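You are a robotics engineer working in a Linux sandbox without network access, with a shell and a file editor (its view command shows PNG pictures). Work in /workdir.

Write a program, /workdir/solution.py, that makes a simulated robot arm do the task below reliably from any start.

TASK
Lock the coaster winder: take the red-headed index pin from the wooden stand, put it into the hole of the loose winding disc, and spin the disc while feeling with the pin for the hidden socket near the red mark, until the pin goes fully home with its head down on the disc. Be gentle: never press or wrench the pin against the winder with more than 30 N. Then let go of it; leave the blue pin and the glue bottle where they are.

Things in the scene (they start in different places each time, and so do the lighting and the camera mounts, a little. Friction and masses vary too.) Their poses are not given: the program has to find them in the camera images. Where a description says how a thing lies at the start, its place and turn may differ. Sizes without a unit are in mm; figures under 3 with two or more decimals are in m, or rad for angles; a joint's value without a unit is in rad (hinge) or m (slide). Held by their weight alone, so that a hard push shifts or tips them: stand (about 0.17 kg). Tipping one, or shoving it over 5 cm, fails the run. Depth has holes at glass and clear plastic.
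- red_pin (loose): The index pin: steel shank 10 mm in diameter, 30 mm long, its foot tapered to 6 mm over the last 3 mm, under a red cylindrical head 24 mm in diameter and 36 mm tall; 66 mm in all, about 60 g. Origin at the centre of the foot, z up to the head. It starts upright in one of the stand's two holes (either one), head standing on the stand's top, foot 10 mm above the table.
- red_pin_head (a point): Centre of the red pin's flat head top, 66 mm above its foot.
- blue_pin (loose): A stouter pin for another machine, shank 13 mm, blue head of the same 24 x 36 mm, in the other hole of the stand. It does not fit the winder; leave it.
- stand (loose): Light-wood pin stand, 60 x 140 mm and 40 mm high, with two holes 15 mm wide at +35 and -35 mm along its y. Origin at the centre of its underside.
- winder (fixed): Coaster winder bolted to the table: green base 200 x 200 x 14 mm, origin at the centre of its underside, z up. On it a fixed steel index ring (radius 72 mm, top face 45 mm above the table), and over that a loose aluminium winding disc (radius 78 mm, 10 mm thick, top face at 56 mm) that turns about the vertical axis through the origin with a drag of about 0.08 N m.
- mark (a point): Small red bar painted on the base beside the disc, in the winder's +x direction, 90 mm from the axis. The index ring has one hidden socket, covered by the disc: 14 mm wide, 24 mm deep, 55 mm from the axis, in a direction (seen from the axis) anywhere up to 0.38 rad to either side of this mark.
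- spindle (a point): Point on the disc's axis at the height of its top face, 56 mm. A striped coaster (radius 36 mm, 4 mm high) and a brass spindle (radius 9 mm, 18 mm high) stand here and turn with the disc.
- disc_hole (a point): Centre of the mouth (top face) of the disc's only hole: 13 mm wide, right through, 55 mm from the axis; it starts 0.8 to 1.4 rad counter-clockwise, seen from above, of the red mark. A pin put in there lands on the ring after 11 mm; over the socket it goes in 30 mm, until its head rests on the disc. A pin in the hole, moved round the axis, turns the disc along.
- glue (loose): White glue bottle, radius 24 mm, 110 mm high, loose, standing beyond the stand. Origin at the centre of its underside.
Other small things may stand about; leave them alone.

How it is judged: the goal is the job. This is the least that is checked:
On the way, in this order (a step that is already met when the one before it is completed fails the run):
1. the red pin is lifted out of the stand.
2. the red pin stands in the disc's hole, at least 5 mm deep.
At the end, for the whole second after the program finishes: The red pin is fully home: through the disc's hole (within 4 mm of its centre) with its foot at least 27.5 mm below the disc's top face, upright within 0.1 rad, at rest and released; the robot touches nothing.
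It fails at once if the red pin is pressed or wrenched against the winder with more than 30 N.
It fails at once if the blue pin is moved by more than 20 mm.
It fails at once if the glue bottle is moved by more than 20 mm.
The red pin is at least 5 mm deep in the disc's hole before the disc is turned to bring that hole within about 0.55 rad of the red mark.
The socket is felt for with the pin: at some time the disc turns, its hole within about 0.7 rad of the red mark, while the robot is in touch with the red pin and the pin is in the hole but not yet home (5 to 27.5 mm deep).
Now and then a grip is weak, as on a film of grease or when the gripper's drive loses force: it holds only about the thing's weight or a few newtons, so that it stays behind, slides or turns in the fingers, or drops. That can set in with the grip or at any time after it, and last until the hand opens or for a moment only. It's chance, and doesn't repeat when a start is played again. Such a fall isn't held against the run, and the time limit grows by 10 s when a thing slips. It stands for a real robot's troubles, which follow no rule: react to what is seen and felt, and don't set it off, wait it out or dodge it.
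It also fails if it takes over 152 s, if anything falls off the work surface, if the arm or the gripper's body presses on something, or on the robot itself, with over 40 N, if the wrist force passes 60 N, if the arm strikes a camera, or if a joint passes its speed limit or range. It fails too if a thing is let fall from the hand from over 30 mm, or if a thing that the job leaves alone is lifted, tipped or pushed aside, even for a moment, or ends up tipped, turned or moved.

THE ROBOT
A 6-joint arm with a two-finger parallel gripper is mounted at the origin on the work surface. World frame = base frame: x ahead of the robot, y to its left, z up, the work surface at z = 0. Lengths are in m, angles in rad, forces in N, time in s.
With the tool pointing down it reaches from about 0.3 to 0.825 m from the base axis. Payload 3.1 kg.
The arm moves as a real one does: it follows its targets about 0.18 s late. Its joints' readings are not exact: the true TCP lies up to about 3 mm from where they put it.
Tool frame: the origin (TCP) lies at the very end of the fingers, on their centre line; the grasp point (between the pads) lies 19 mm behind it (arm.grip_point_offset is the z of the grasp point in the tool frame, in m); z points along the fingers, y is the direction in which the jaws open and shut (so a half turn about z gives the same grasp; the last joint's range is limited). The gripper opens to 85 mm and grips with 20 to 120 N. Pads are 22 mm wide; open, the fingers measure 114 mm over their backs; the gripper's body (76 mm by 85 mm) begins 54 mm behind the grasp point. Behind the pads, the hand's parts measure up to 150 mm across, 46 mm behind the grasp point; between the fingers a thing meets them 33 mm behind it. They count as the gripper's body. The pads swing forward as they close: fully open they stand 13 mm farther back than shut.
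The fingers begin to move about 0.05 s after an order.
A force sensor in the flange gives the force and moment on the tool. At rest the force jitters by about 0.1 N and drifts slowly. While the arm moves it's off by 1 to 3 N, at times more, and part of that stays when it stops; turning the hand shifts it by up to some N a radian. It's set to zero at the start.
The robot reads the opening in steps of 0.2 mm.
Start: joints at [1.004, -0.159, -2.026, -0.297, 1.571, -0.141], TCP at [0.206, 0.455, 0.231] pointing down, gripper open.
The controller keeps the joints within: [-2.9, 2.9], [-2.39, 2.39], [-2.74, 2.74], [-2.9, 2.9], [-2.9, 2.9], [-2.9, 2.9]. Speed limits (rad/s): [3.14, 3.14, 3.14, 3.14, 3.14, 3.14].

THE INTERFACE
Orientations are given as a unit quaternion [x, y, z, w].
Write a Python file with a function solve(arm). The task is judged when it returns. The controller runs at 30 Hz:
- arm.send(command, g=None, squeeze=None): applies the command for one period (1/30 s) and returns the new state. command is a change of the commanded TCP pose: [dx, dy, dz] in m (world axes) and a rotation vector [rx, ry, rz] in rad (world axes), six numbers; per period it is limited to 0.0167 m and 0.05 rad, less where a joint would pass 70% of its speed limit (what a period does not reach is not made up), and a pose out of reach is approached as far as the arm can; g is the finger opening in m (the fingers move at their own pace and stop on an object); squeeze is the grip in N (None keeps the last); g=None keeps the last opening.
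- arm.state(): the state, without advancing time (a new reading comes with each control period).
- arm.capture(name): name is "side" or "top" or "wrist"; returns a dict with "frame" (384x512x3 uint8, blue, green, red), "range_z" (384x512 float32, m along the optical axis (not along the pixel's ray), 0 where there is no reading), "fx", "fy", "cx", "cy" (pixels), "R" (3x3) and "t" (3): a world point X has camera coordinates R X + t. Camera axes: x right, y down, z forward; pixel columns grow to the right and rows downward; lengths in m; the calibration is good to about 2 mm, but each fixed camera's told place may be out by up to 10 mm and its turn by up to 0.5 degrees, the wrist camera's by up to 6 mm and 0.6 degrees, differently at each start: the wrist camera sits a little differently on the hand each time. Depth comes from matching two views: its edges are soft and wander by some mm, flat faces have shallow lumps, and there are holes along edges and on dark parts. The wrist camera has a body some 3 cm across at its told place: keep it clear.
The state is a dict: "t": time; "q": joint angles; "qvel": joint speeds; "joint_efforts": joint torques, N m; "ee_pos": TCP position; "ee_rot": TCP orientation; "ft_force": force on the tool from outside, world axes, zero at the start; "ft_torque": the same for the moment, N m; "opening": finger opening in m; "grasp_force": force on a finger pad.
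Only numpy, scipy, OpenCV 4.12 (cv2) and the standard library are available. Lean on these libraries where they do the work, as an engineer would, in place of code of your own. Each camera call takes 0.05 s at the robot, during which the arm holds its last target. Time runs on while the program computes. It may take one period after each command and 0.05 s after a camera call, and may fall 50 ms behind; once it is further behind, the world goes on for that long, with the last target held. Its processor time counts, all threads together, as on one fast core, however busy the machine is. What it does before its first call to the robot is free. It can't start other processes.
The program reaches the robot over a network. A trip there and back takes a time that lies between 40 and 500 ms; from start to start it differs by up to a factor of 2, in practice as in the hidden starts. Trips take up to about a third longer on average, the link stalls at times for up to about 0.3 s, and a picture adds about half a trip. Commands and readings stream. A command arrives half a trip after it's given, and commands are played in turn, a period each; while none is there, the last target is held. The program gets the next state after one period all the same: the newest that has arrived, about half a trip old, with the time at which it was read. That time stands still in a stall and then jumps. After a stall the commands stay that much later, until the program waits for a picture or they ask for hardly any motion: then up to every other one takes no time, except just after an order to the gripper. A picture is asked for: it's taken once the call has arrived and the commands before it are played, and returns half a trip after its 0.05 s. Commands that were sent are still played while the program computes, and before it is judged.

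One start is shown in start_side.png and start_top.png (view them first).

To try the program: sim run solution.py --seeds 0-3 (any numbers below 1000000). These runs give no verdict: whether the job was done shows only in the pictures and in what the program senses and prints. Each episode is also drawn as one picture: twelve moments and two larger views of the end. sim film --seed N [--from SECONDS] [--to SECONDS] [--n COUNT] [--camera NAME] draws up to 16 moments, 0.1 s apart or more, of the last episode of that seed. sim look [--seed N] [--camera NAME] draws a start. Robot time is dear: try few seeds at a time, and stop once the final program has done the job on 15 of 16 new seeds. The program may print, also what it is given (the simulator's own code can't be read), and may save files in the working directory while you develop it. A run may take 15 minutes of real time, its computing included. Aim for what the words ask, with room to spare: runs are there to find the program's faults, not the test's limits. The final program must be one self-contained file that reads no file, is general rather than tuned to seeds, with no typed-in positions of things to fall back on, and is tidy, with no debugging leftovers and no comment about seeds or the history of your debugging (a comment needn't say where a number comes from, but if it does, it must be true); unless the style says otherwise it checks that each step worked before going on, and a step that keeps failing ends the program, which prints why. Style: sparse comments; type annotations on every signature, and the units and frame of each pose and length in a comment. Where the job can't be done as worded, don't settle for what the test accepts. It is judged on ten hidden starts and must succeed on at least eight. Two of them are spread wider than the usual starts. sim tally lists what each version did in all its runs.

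View /workdir/start_side.png

View /workdir/start_top.png

```bash
cd /workdir; ls -la; sim --help; sim run --help; sim film --help; sim look --help; nproc; python3 -V
```

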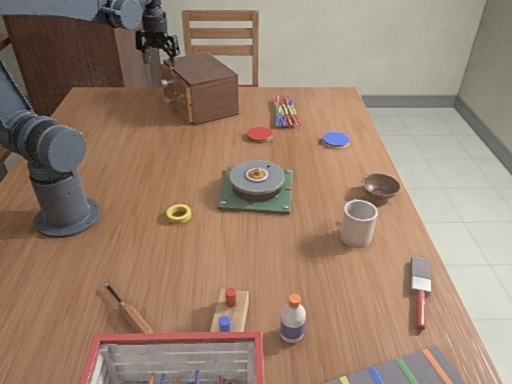

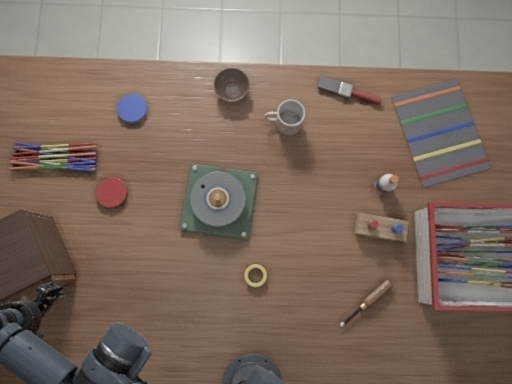

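```text
total 512
drwxr-xr-x  3 agent agent   4096 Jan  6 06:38 .
drwxr-xr-x 23 root  root    4096 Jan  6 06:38 ..
drwxr-xr-x  2 agent agent   4096 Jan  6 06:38 pics
-rw-r--r--  1 agent agent 264609 Jan  1  1970 start_side.png
-rw-r--r--  1 agent agent 243552 Jan  1  1970 start_top.png
usage: sim [-h] {run,look,film,tally} ...

positional arguments:
  {run,look,film,tally}

options:
  -h, --help            show this help message and exit
usage: sim run [-h] [--seeds SEEDS] [--film] program

positional arguments:
  program

options:
  -h, --help     show this help message and exit
  --seeds SEEDS
  --film
usage: sim film [-h] [--seed SEED] [--from START] [--to STOP] [--n N]
                [--camera CAMERA]

options:
  -h, --help       show this help message and exit
  --seed SEED
  --from START
  --to STOP
  --n N
  --camera CAMERA
usage: sim look [-h] [--seed SEED] [--camera CAMERA]

options:
  -h, --help       show this help message and exit
  --seed SEED
  --camera CAMERA
4
Python 3.13.15
```

```bash
cd /workdir; mkdir -p d; cat > cap.py <<'E'
import numpy as np, pickle, time, os
def solve(arm):
    s=arm.state(); print(s)
    out={}
    for n in ("top","side","wrist"):
        out[n]=arm.capture(n); print(n,arm.state()['t'],{k:v for k,v in out[n].items() if k not in('frame','range_z')})
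    out['s']=s
    k=len(os.listdir('d'))
    pickle.dump(out,open(f'd/c{time.time():.3f}.pkl','wb'))
    print([a for a in dir(arm) if not a.startswith('_')], arm.grip_point_offset)
E
sim run cap.py --seeds 0-5; ls d pics
```

```text
seed 0: ran (3.93 s)
  peaks (forces smoothed over 0.04 s; joint_speed as a share of its limit): {'wrist_N': 0.09, 'joint_speed': 0.0}
  printed:
    {'t': 0.0, 'q': array([ 1.00478108, -0.15316205, -2.02652006, -0.28904314,  1.57140435,
           -0.14101579]), 'qvel': array([-3.11418271e-05, -4.91943836e-04,  1.38273996e-04, -1.17512373e-03,
           -1.78722523e-03, -2.43091058e-04]), 'joint_efforts': array([ 2.65979990e-02, -1.39684916e+01,  2.75919238e+01, -4.64721614e+00,
           -8.17000718e-04,  1.22756325e-02]), 'ee_pos': array([0.20497665, 0.45394938, 0.22684654]), 'ee_rot': array([ 0.84031523,  0.54205584, -0.00626583,  0.00255319]), 'ft_force': array([0., 0., 0.]), 'ft_torque': array([-8.50271696e-05, -1.19635944e-03,  7.23690267e-04]), 'grasp_force': 0.0, 'opening': 0.08547}
    top 0.5833 {'fx': 413.0547301042263, 'fy': 413.0547301042263, 'cx': 262.08622242086284, 'cy': 194.7394363579159, 'R': array([[-0.01013874, -0.99994761,  0.00140537],
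           [-0.98320909,  0.00971292, -0.18222391],
           [ 0.18220071, -0.00322929, -0.98325606]]), 't': array([-0.00964506,  0.54779061,  1.1167733 ])}
    side 1.5167 {'fx': 437.6786560581266, 'fy': 437.6786560581266, 'cx': 260.89307018971044, 'cy': 193.4549587107452, 'R': array([[ 0.99779924, -0.06616362,  0.0043641 ],
           [-0.03606456, -0.59675551, -0.80161225],
           [ 0.05564187,  0.79969071, -0.59782836]]), 't': array([-0.54106885,  0.07018843,  1.16128596])}
    wrist 2.3 {'fx': 413.20111431458264, 'fy': 413.20111431458264, 'cx': 257.32006829386467, 'cy': 199.97854106237168, 'R': array([[ 0.91144239, -0.41141768, -0.002874  ],
           [-0.38660198, -0.85881445,  0.33611998],
           [-0.14075393, -0.30524291, -0.94181479]]), 't': array([0.01264906, 0.42607032, 0.54384274])}
    ['MotionError', 'capture', 'grip_point_offset', 'send', 'state'] -0.0187
seed 1: ran (3.58 s)
  peaks (forces smoothed over 0.04 s; joint_speed as a share of its limit): {'wrist_N': 0.09, 'joint_speed': 0.0}
  printed:
    {'t': 0.0, 'q': array([ 1.00478825, -0.15315549, -2.02653006, -0.28905027,  1.57140637,
           -0.14099683]), 'qvel': array([-0.0010618 ,  0.0002346 ,  0.0003581 , -0.00061686,  0.00108078,
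            0.00105736]), 'joint_efforts': array([  0.03322587, -14.00857029,  27.60705087,  -4.64267718,
             0.03295715,   0.0285121 ]), 'ee_pos': array([0.20497204, 0.4539496 , 0.22683932]), 'ee_rot': array([ 0.84031841,  0.54205086, -0.00627051,  0.00255433]), 'ft_force': array([0., 0., 0.]), 'ft_torque': array([0.01386649, 0.00924379, 0.00522504]), 'grasp_force': 0.0, 'opening': 0.08547}
    top 0.5417 {'fx': 413.0547301042263, 'fy': 413.0547301042263, 'cx': 262.08622242086284, 'cy': 194.7394363579159, 'R': array([[-0.01968317, -0.99978009, -0.00723502],
           [-0.98144172,  0.02070172, -0.19063997],
           [ 0.19074782,  0.00334835, -0.98163336]]), 't': array([0.01567204, 0.53852772, 1.13383813])}
    side 1.2167 {'fx': 437.6786560581266, 'fy': 437.6786560581266, 'cx': 260.89307018971044, 'cy': 193.4549587107452, 'R': array([[ 0.99575453, -0.08892439, -0.02377742],
           [-0.07302529, -0.60589901, -0.79218287],
           [ 0.05603766,  0.79055603, -0.60982042]]), 't': array([-0.53799175,  0.09252244,  1.15980255])}
    wrist 1.925 {'fx': 413.20111431458264, 'fy': 413.20111431458264, 'cx': 257.32006829386467, 'cy': 199.97854106237168, 'R': array([[ 0.91144285, -0.41141667, -0.00287327],
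           [-0.38660175, -0.85881585,  0.33611667],
           [-0.14075161, -0.30524033, -0.94181597]]), 't': array([0.0126453 , 0.42607097, 0.54384503])}
    ['MotionError', 'capture', 'grip_point_offset', 'send', 'state'] -0.0187
seed 2: ran (3.18 s)
  peaks (forces smoothed over 0.04 s; joint_speed as a share of its limit): {'wrist_N': 0.09, 'joint_speed': 0.0}
  printed:
    {'t': 0.0, 'q': array([ 1.00479789, -0.15315524, -2.02652545, -0.2890438 ,  1.57139857,
           -0.14099108]), 'qvel': array([-1.24766091e-03, -6.95942791e-04,  2.57859617e-03, -1.70793493e-05,
            3.58600777e-04, -1.33900255e-03]), 'joint_efforts': array([ 2.67077966e-02, -1.40355116e+01,  2.75907293e+01, -4.64782543e+00,
            1.95631048e-03, -2.19660522e-02]), 'ee_pos': array([0.20496922, 0.45395065, 0.22684038]), 'ee_rot': array([ 0.84031733,  0.54205251, -0.00626981,  0.00255836]), 'ft_force': array([0., 0., 0.]), 'ft_torque': array([-0.00021287,  0.0020145 ,  0.00151912]), 'grasp_force': 0.0, 'opening': 0.08547}
    top 0.4 {'fx': 413.0547301042263, 'fy': 413.0547301042263, 'cx': 262.08622242086284, 'cy': 194.7394363579159, 'R': array([[ 0.01371789, -0.99954836,  0.0267374 ],
           [-0.98210339, -0.0184922 , -0.18743256],
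           [ 0.18784234, -0.02368772, -0.98191351]]), 't': array([-0.02150226,  0.55164298,  1.14225871])}
    side 1.0583 {'fx': 437.6786560581266, 'fy': 437.6786560581266, 'cx': 260.89307018971044, 'cy': 193.4549587107452, 'R': array([[ 0.99666023, -0.08049103,  0.01376889],
           [-0.03980566, -0.62609431, -0.77873065],
           [ 0.07130145,  0.77558178, -0.6272073 ]]), 't': array([-0.55677145,  0.06937524,  1.16157335])}
    wrist 1.675 {'fx': 413.20111431458264, 'fy': 413.20111431458264, 'cx': 257.32006829386467, 'cy': 199.97854106237168, 'R': array([[ 0.91144189, -0.41141879, -0.00287294],
           [-0.38660344, -0.85881401,  0.33611943],
           [-0.14075318, -0.30524264, -0.94181499]]), 't': array([0.01264642, 0.42606927, 0.54384472])}
    ['MotionError', 'capture', 'grip_point_offset', 'send', 'state'] -0.0187
seed 3: ran (3.47 s)
  peaks (forces smoothed over 0.04 s; joint_speed as a share of its limit): {'wrist_N': 0.09, 'joint_speed': 0.0}
  printed:
    {'t': 0.0, 'q': array([ 1.00479094, -0.15315653, -2.02653261, -0.28904462,  1.57141602,
           -0.1410006 ]), 'qvel': array([-0.00149311,  0.00071654,  0.00179392,  0.0002796 , -0.00083892,
           -0.000989  ]), 'joint_efforts': array([ 1.12691211e-03, -1.40807758e+01,  2.75838437e+01, -4.61353586e+00,
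            1.63790408e-02, -4.33293436e-03]), 'ee_pos': array([0.20496775, 0.45394951, 0.22683729]), 'ee_rot': array([ 0.84031665,  0.54205354, -0.00627578,  0.00255144]), 'ft_force': array([0., 0., 0.]), 'ft_torque': array([-0.01091631,  0.0017098 ,  0.00832178]), 'grasp_force': 0.0, 'opening': 0.08547}
    top 0.5083 {'fx': 413.0547301042263, 'fy': 413.0547301042263, 'cx': 262.08622242086284, 'cy': 194.7394363579159, 'R': array([[ 0.02329801, -0.99971897, -0.00438069],
           [-0.98745601, -0.02232729, -0.15630777],
           [ 0.15616604,  0.0079674 , -0.98769868]]), 't': array([-0.00333667,  0.5273584 ,  1.1574592 ])}
    side 1.15 {'fx': 437.6786560581266, 'fy': 437.6786560581266, 'cx': 260.89307018971044, 'cy': 193.4549587107452, 'R': array([[ 0.99695466, -0.07733599,  0.0100278 ],
           [-0.03910518, -0.60703053, -0.79371577],
           [ 0.06746998,  0.79090649, -0.60820615]]), 't': array([-0.53264105,  0.07427082,  1.13640091])}
    wrist 1.9167 {'fx': 413.20111431458264, 'fy': 413.20111431458264, 'cx': 257.32006829386467, 'cy': 199.97854106237168, 'R': array([[ 0.91144219, -0.41141813, -0.0028728 ],
           [-0.38660309, -0.85881478,  0.33611786],
           [-0.14075219, -0.30524137, -0.94181555]]), 't': array([0.01264823, 0.42606983, 0.5438443 ])}
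    ['MotionError', 'capture', 'grip_point_offset', 'send', 'state'] -0.0187
seed 4: ran (3.28 s)
  peaks (forces smoothed over 0.04 s; joint_speed as a share of its limit): {'wrist_N': 0.09, 'joint_speed': 0.0}
  printed:
    {'t': 0.0, 'q': array([ 1.00478993, -0.15315518, -2.02652747, -0.28903887,  1.57140787,
           -0.14100109]), 'qvel': array([-0.00093933,  0.0003248 ,  0.00120689, -0.0012201 , -0.00123239,
            0.00011144]), 'joint_efforts': array([ 2.13775809e-02, -1.40592258e+01,  2.75837068e+01, -4.63570499e+00,
           -2.53772807e-02, -1.66751092e-02]), 'ee_pos': array([0.20497002, 0.45394861, 0.22683824]), 'ee_rot': array([ 0.84031677,  0.54205334, -0.00627496,  0.00255555]), 'ft_force': array([0., 0., 0.]), 'ft_torque': array([ 0.00193647, -0.00362184,  0.01694844]), 'grasp_force': 0.0, 'opening': 0.08547}
    top 0.475 {'fx': 413.0547301042263, 'fy': 413.0547301042263, 'cx': 262.08622242086284, 'cy': 194.7394363579159, 'R': array([[ 0.00913975, -0.99986005, -0.01401221],
           [-0.98140242, -0.00628229, -0.19185886],
           [ 0.19174398,  0.01550516, -0.98132249]]), 't': array([0.00122683, 0.54208714, 1.13460237])}
    side 1.2167 {'fx': 437.6786560581266, 'fy': 437.6786560581266, 'cx': 260.89307018971044, 'cy': 193.4549587107452, 'R': array([[ 0.99974377, -0.02261107, -0.00106897],
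           [-0.01456618, -0.60645623, -0.79498344],
           [ 0.01732714,  0.7947953 , -0.6066302 ]]), 't': array([-0.51314814,  0.06083247,  1.21097843])}
    wrist 1.7917 {'fx': 413.20111431458264, 'fy': 413.20111431458264, 'cx': 257.32006829386467, 'cy': 199.97854106237168, 'R': array([[ 0.91144289, -0.41141658, -0.00287375],
           [-0.38660104, -0.85881491,  0.33611989],
           [-0.14075332, -0.30524309, -0.94181482]]), 't': array([0.01264361, 0.42606983, 0.5438452 ])}
    ['MotionError', 'capture', 'grip_point_offset', 'send', 'state'] -0.0187
seed 5: ran (3.55 s)
  peaks (forces smoothed over 0.04 s; joint_speed as a share of its limit): {'wrist_N': 0.09, 'joint_speed': 0.0}
  printed:
    {'t': 0.0, 'q': array([ 1.00479148, -0.15316278, -2.02652933, -0.28905555,  1.57140923,
           -0.1410101 ]), 'qvel': array([-3.71447303e-04,  1.54482084e-03,  9.04197866e-04, -1.88507433e-03,
           -8.51413388e-05, -2.66524836e-04]), 'joint_efforts': array([ 2.44007813e-02, -1.41152429e+01,  2.75530937e+01, -4.62161787e+00,
           -3.35804482e-02,  1.42794452e-02]), 'ee_pos': array([0.20497084, 0.45395192, 0.22684439]), 'ee_rot': array([ 0.84031397,  0.54205781, -0.00626508,  0.00255022]), 'ft_force': array([0., 0., 0.]), 'ft_torque': array([-0.01631103, -0.00573677, -0.00139156]), 'grasp_force': 0.0, 'opening': 0.08547}
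    top 0.5667 {'fx': 413.0547301042263, 'fy': 413.0547301042263, 'cx': 262.08622242086284, 'cy': 194.7394363579159, 'R': array([[-0.01872493, -0.99968853,  0.016499  ],
           [-0.98367227,  0.01546569, -0.17930333],
           [ 0.17899231, -0.01958705, -0.98365548]]), 't': array([-0.00256663,  0.53541114,  1.12868482])}
    side 1.2583 {'fx': 437.6786560581266, 'fy': 437.6786560581266, 'cx': 260.89307018971044, 'cy': 193.4549587107452, 'R': array([[ 0.99550138, -0.09269311, -0.01962115],
           [-0.07102372, -0.59299716, -0.80206608],
           [ 0.06271072,  0.79985145, -0.5969129 ]]), 't': array([-0.5255901 ,  0.11346802,  1.16389233])}
    wrist 1.9833 {'fx': 413.20111431458264, 'fy': 413.20111431458264, 'cx': 257.32006829386467, 'cy': 199.97854106237168, 'R': array([[ 0.91144272, -0.41141695, -0.00287303],
           [-0.38660207, -0.85881566,  0.33611681],
           [-0.14075156, -0.3052405 , -0.94181592]]), 't': array([0.01264885, 0.42607073, 0.54384398])}
    ['MotionError', 'capture', 'grip_point_offset', 'send', 'state'] -0.0187
6 run
d:
c1799217514.275.pkl
c1799217514.410.pkl
c1799217514.727.pkl
c1799217514.831.pkl
c1799217519.633.pkl
c1799217519.869.pkl

pics:
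```

```bash
cd /workdir; cat > v.py <<'E'
import pickle,glob,cv2,numpy as np
from scipy.spatial.transform import Rotation as Ro
fs=sorted(glob.glob('d/c*.pkl'));D=[pickle.load(open(f,'rb')) for f in fs]
im=[d['top']['frame'] for d in D]
cv2.imwrite('a.png',np.vstack([np.hstack(im[:3]),np.hstack(im[3:6])]))
d=D[0]
def dv(c,lo,hi):
    z=c['range_z'];v,u=np.mgrid[:384,:512]
    P=(np.stack([(u-c['cx'])/c['fx']*z,(v-c['cy'])/c['fy']*z,z],-1)-c['t'])@c['R']
    h=cv2.applyColorMap(np.clip((P[...,2]-lo)/(hi-lo)*255,0,255).astype('uint8'),cv2.COLORMAP_JET);h[z==0]=0
    return h
cv2.imwrite('b.png',np.vstack([np.hstack([d[n]['frame'] for n in('top','side','wrist')]),np.hstack([dv(d[n],-.02,.1) for n in('top','side','wrist')])]))
c=d['wrist'];s=d['s'];R=Ro.from_quat(s['ee_rot']).as_matrix()
print(R);print(R.T@(-c['R'].T@c['t']-s['ee_pos']));print(R.T@c['R'].T)
E
python3 v.py
```

View /workdir/a.png

View /workdir/b.png

```text
[[ 0.41227952  0.91102432 -0.00776373]
 [ 0.91096016 -0.41234505 -0.0110968 ]
 [-0.01331079 -0.00249747 -0.99990829]]
[ 0.08408601 -0.01208242 -0.14328912]
[[ 1.02093740e-03 -9.46208049e-01 -3.23557237e-01]
 [ 9.99999413e-01  1.08312270e-03 -1.21233970e-05]
 [ 3.61923444e-04 -3.23557035e-01  9.46208600e-01]]
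```

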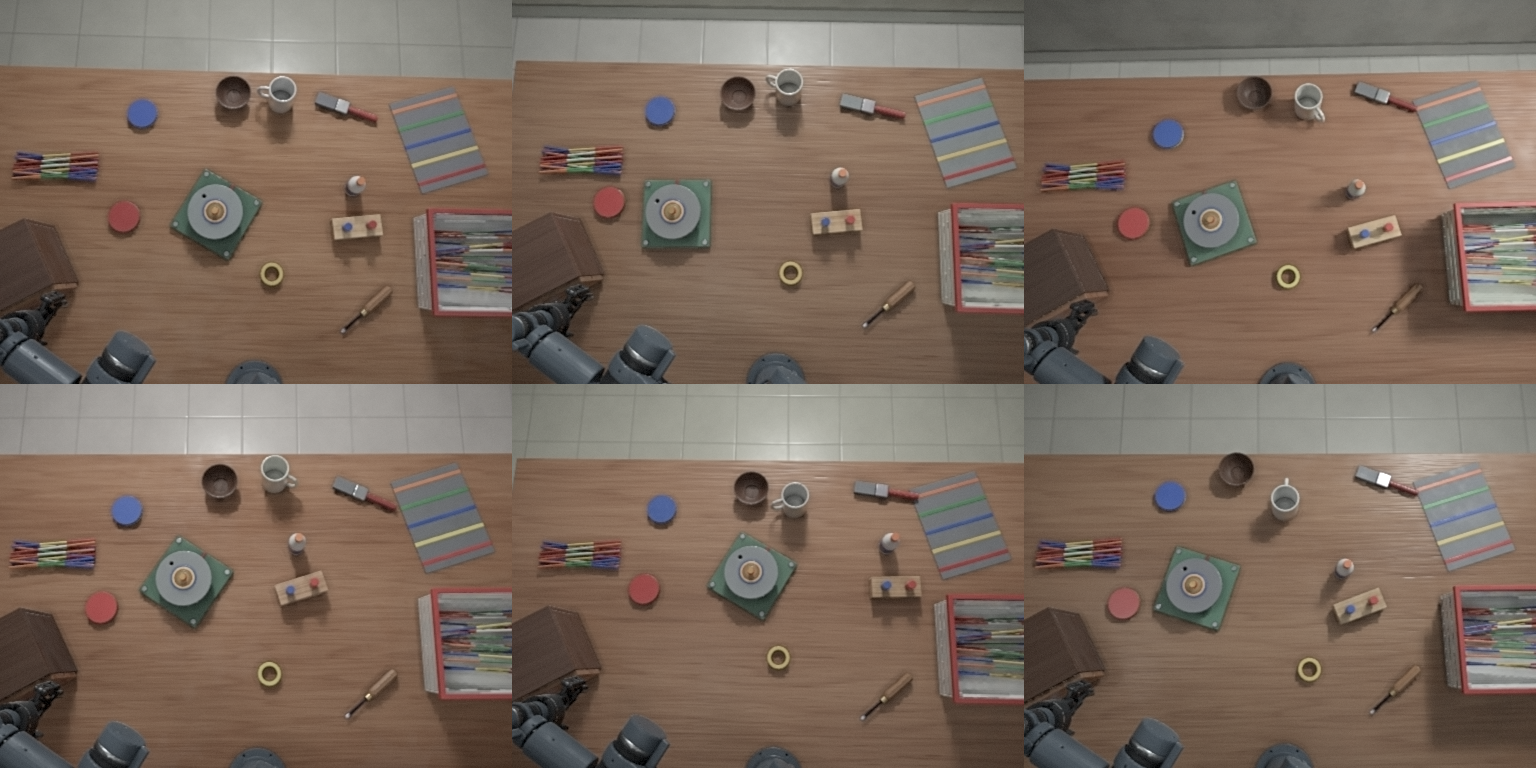

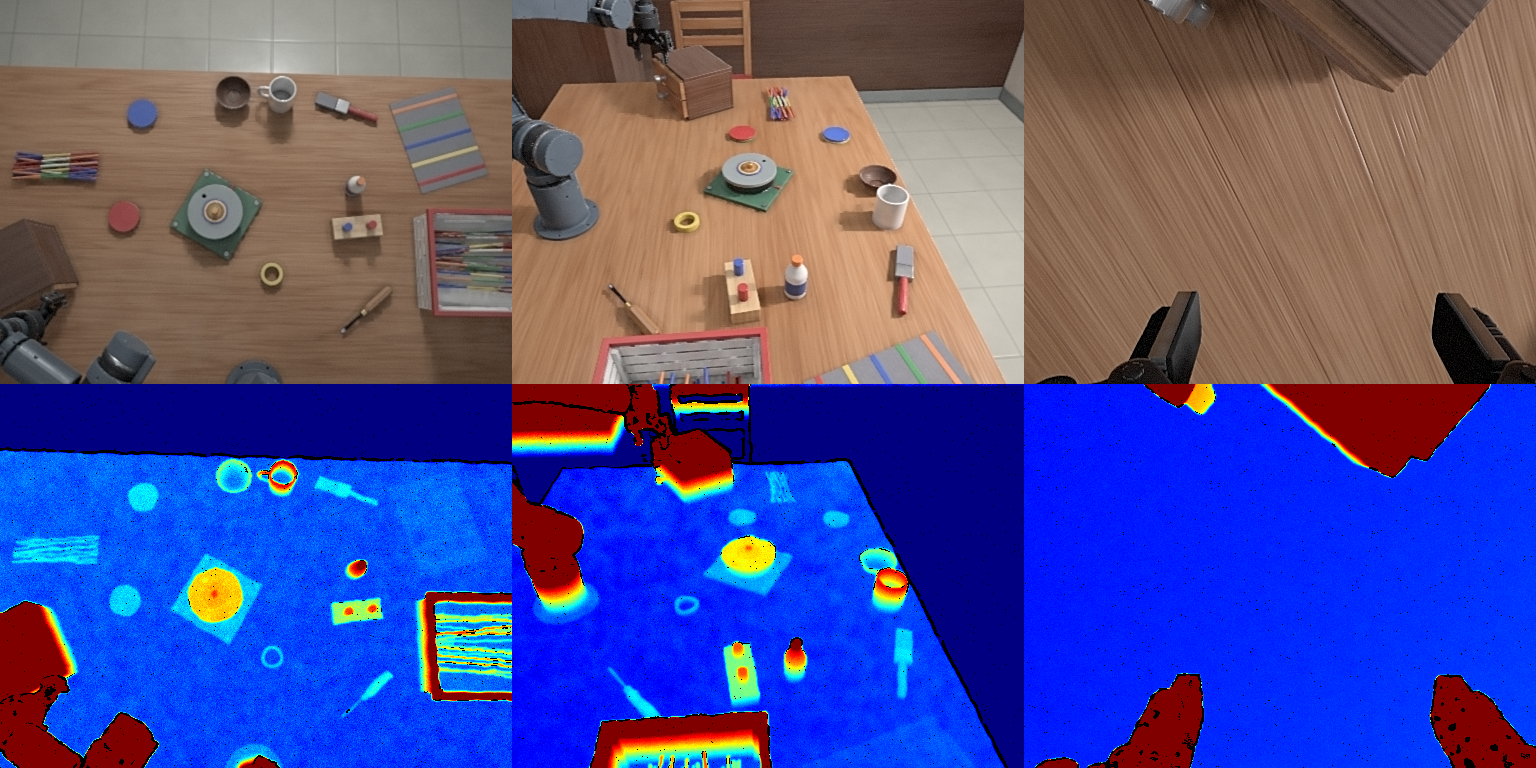

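```bash
cd /workdir; cat > ex1.py <<'E'
import numpy as np, pickle, time, cv2
from scipy.spatial.transform import Rotation as Ro
def cloud(c):
    z=c['range_z'];v,u=np.mgrid[:384,:512]
    P=(np.stack([(u-c['cx'])/c['fx']*z,(v-c['cy'])/c['fy']*z,z],-1)-c['t'])@c['R'];P[z==0]=np.nan
    return P
def down(y): return Ro.from_euler('z',y)*Ro.from_euler('x',np.pi)
def solve(arm):
    log=[];caps={}
    S={'s':arm.state()};S['p']=S['s']['ee_pos'].copy();S['r']=Ro.from_quat(S['s']['ee_rot'])
    def step(p,r,g=None,sq=None):
        S['s']=arm.send(np.r_[p-S['p'],(r*S['r'].inv()).as_rotvec()],g,sq);S['p']=p;S['r']=r;log.append((p.copy(),r.as_quat(),S['s']))
    def wait(n,g=None,sq=None):
        for i in range(n): step(S['p'],S['r'],g,sq)
    def move(p,r,v=.25):
        p=np.array(p);p0=S['p'];r0=S['r'];w=(r*r0.inv()).as_rotvec()
        n=int(30*max(np.linalg.norm(p-p0)/v*1.5,np.linalg.norm(w)/.8,.4))
        for i in range(1,n+1):
            s=(1-np.cos(np.pi*i/n))/2;step(p0+(p-p0)*s,Ro.from_rotvec(w*s)*r0)
        wait(30);print('err',np.round((S['s']['ee_pos']-p)*1e3,2),np.round((Ro.from_quat(S['s']['ee_rot'])*r.inv()).as_rotvec(),4),S['s']['ft_force'].round(2),S['s']['q'].round(2))
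    def cap(k,n='wrist'):
        c=arm.capture(n);wait(1);c['s']=S['s'];caps[k]=c;return c
    c=cap('top','top');P=cloud(c);f=c['frame'].astype(float)
    g=(f[...,1]>1.15*f[...,2])&(f[...,1]>f[...,0])&(P[...,2]>0)&(P[...,2]<.03)
    w=np.median(P[g],0);m=(np.linalg.norm(P[...,:2]-w[:2],axis=-1)<.13)&(P[...,2]>.045);w=P[m].mean(0)
    r=(f[...,2]>1.9*f[...,1])&(P[...,2]>.06)&(P[...,2]<.09)&(P[...,1]>-.45)&(P[...,1]<0)&(f[...,1]<1.2*f[...,0])
    pin=np.median(P[r],0);print(w,pin)
    move(S['p']+[0,0,.05],S['r'])
    move([w[0],w[1],.2],down(0));cap('w0')
    move([w[0],w[1],.12],down(0));cap('w1')
    move([w[0],w[1],.12],down(1.5));cap('w2')
    move([w[0],w[1],.12],down(-1.5));cap('w3')
    move([pin[0],pin[1],.16],down(-1.5));cap('p0')
    move([pin[0],pin[1],.16],down(0));c=cap('p1')
    P=cloud(c);f=c['frame'].astype(float)
    r=(f[...,2]>1.9*f[...,1])&(P[...,2]>.068)&(P[...,2]<.09)&(np.linalg.norm(P[...,:2]-pin[:2],axis=-1)<.04)
    pin=np.median(P[r],0);print(pin)
    wait(15,.05)
    move([pin[0],pin[1],.09],down(0));cap('p2')
    move([pin[0],pin[1],.047],down(0),.06);cap('p3')
    wait(40,0,40);cap('p4');print(S['s'])
    move([pin[0],pin[1],.14],down(0),.1);cap('p5')
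    move([w[0],w[1]-.055,.14],down(0));cap('h0')
    move([w[0],w[1]-.055,.103],down(0));cap('h1')
    f0=S['s']['ft_force'][2]
    for i in range(400):
        step(S['p']-[0,0,.00005],S['r'])
        if S['s']['ft_force'][2]-f0>8:break
    wait(45);cap('h2')
    for i in range(60): step(S['p']+[0.0002,0,0],S['r'])
    wait(30)
    for i in range(60): step(S['p']+[0,0,.00005],S['r'])
    wait(20)
    pickle.dump((log,caps),open(f'd/e{time.time():.3f}.pkl','wb'))
E
sim run ex1.py --seeds 0; ls pics
```

```text
seed 0: stopped at 18.91 s: the program stopped with an error, or used up its computing time (18.91 s)
  peaks (forces smoothed over 0.04 s; joint_speed as a share of its limit): {'wrist_N': 2.42, 'joint_speed': 0.4}
  printed:
    numpy/_core/fromnumeric.py:3860: RuntimeWarning: Mean of empty slice.
      return _methods._mean(a, axis=axis, dtype=dtype,
    numpy/_core/_methods.py:136: RuntimeWarning: invalid value encountered in divide
      ret = um.true_divide(
    Traceback (most recent call last):
      File "/workdir/ex1.py", line 33, in solve
        move([pin[0],pin[1],.16],down(-1.5));cap('p0')
        ~~~~^^^^^^^^^^^^^^^^^^^^^^^^^^^^^^^^
      File "/workdir/ex1.py", line 17, in move
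        n=int(30*max(np.linalg.norm(p-p0)/v*1.5,np.linalg.norm(w)/.8,.4))
    ValueError: cannot convert float NaN to integer
    [0.5493981  0.2044703  0.06220094] [nan nan nan]
    err [1.   1.54 3.29] [ 0.0096 -0.0061 -0.0001] [ 0.22  0.31 -0.81] [ 1.   -0.19 -1.91 -0.15  1.57 -0.14]
    err [ 1.93 -0.02  4.54] [-0.0037 -0.0137 -0.0027] [ 4.72 -4.76  0.41] [ 0.24  0.13 -1.83 -0.4   1.56  0.24]
    err [3.14 2.03 7.34] [-0.0012 -0.0168 -0.0006] [ 4.59 -5.22  0.29] [ 0.24  0.25 -1.94 -0.63  1.57  0.24]
    err [0.76 1.48 3.62] [ 0.0122 -0.0027 -0.001 ] [-1.58 -0.3  -0.37] [ 0.23  0.25 -1.94 -0.62  1.58 -1.27]
    err [1.59 1.28 4.46] [-0.0129  0.0016 -0.0007] [  0.5  -12.7   -0.56] [ 0.24  0.25 -1.92 -0.6   1.56  1.74]
seed 0 drawn, picture: /workdir/pics/film_7_0.png
1 run
film_7_0.png
```

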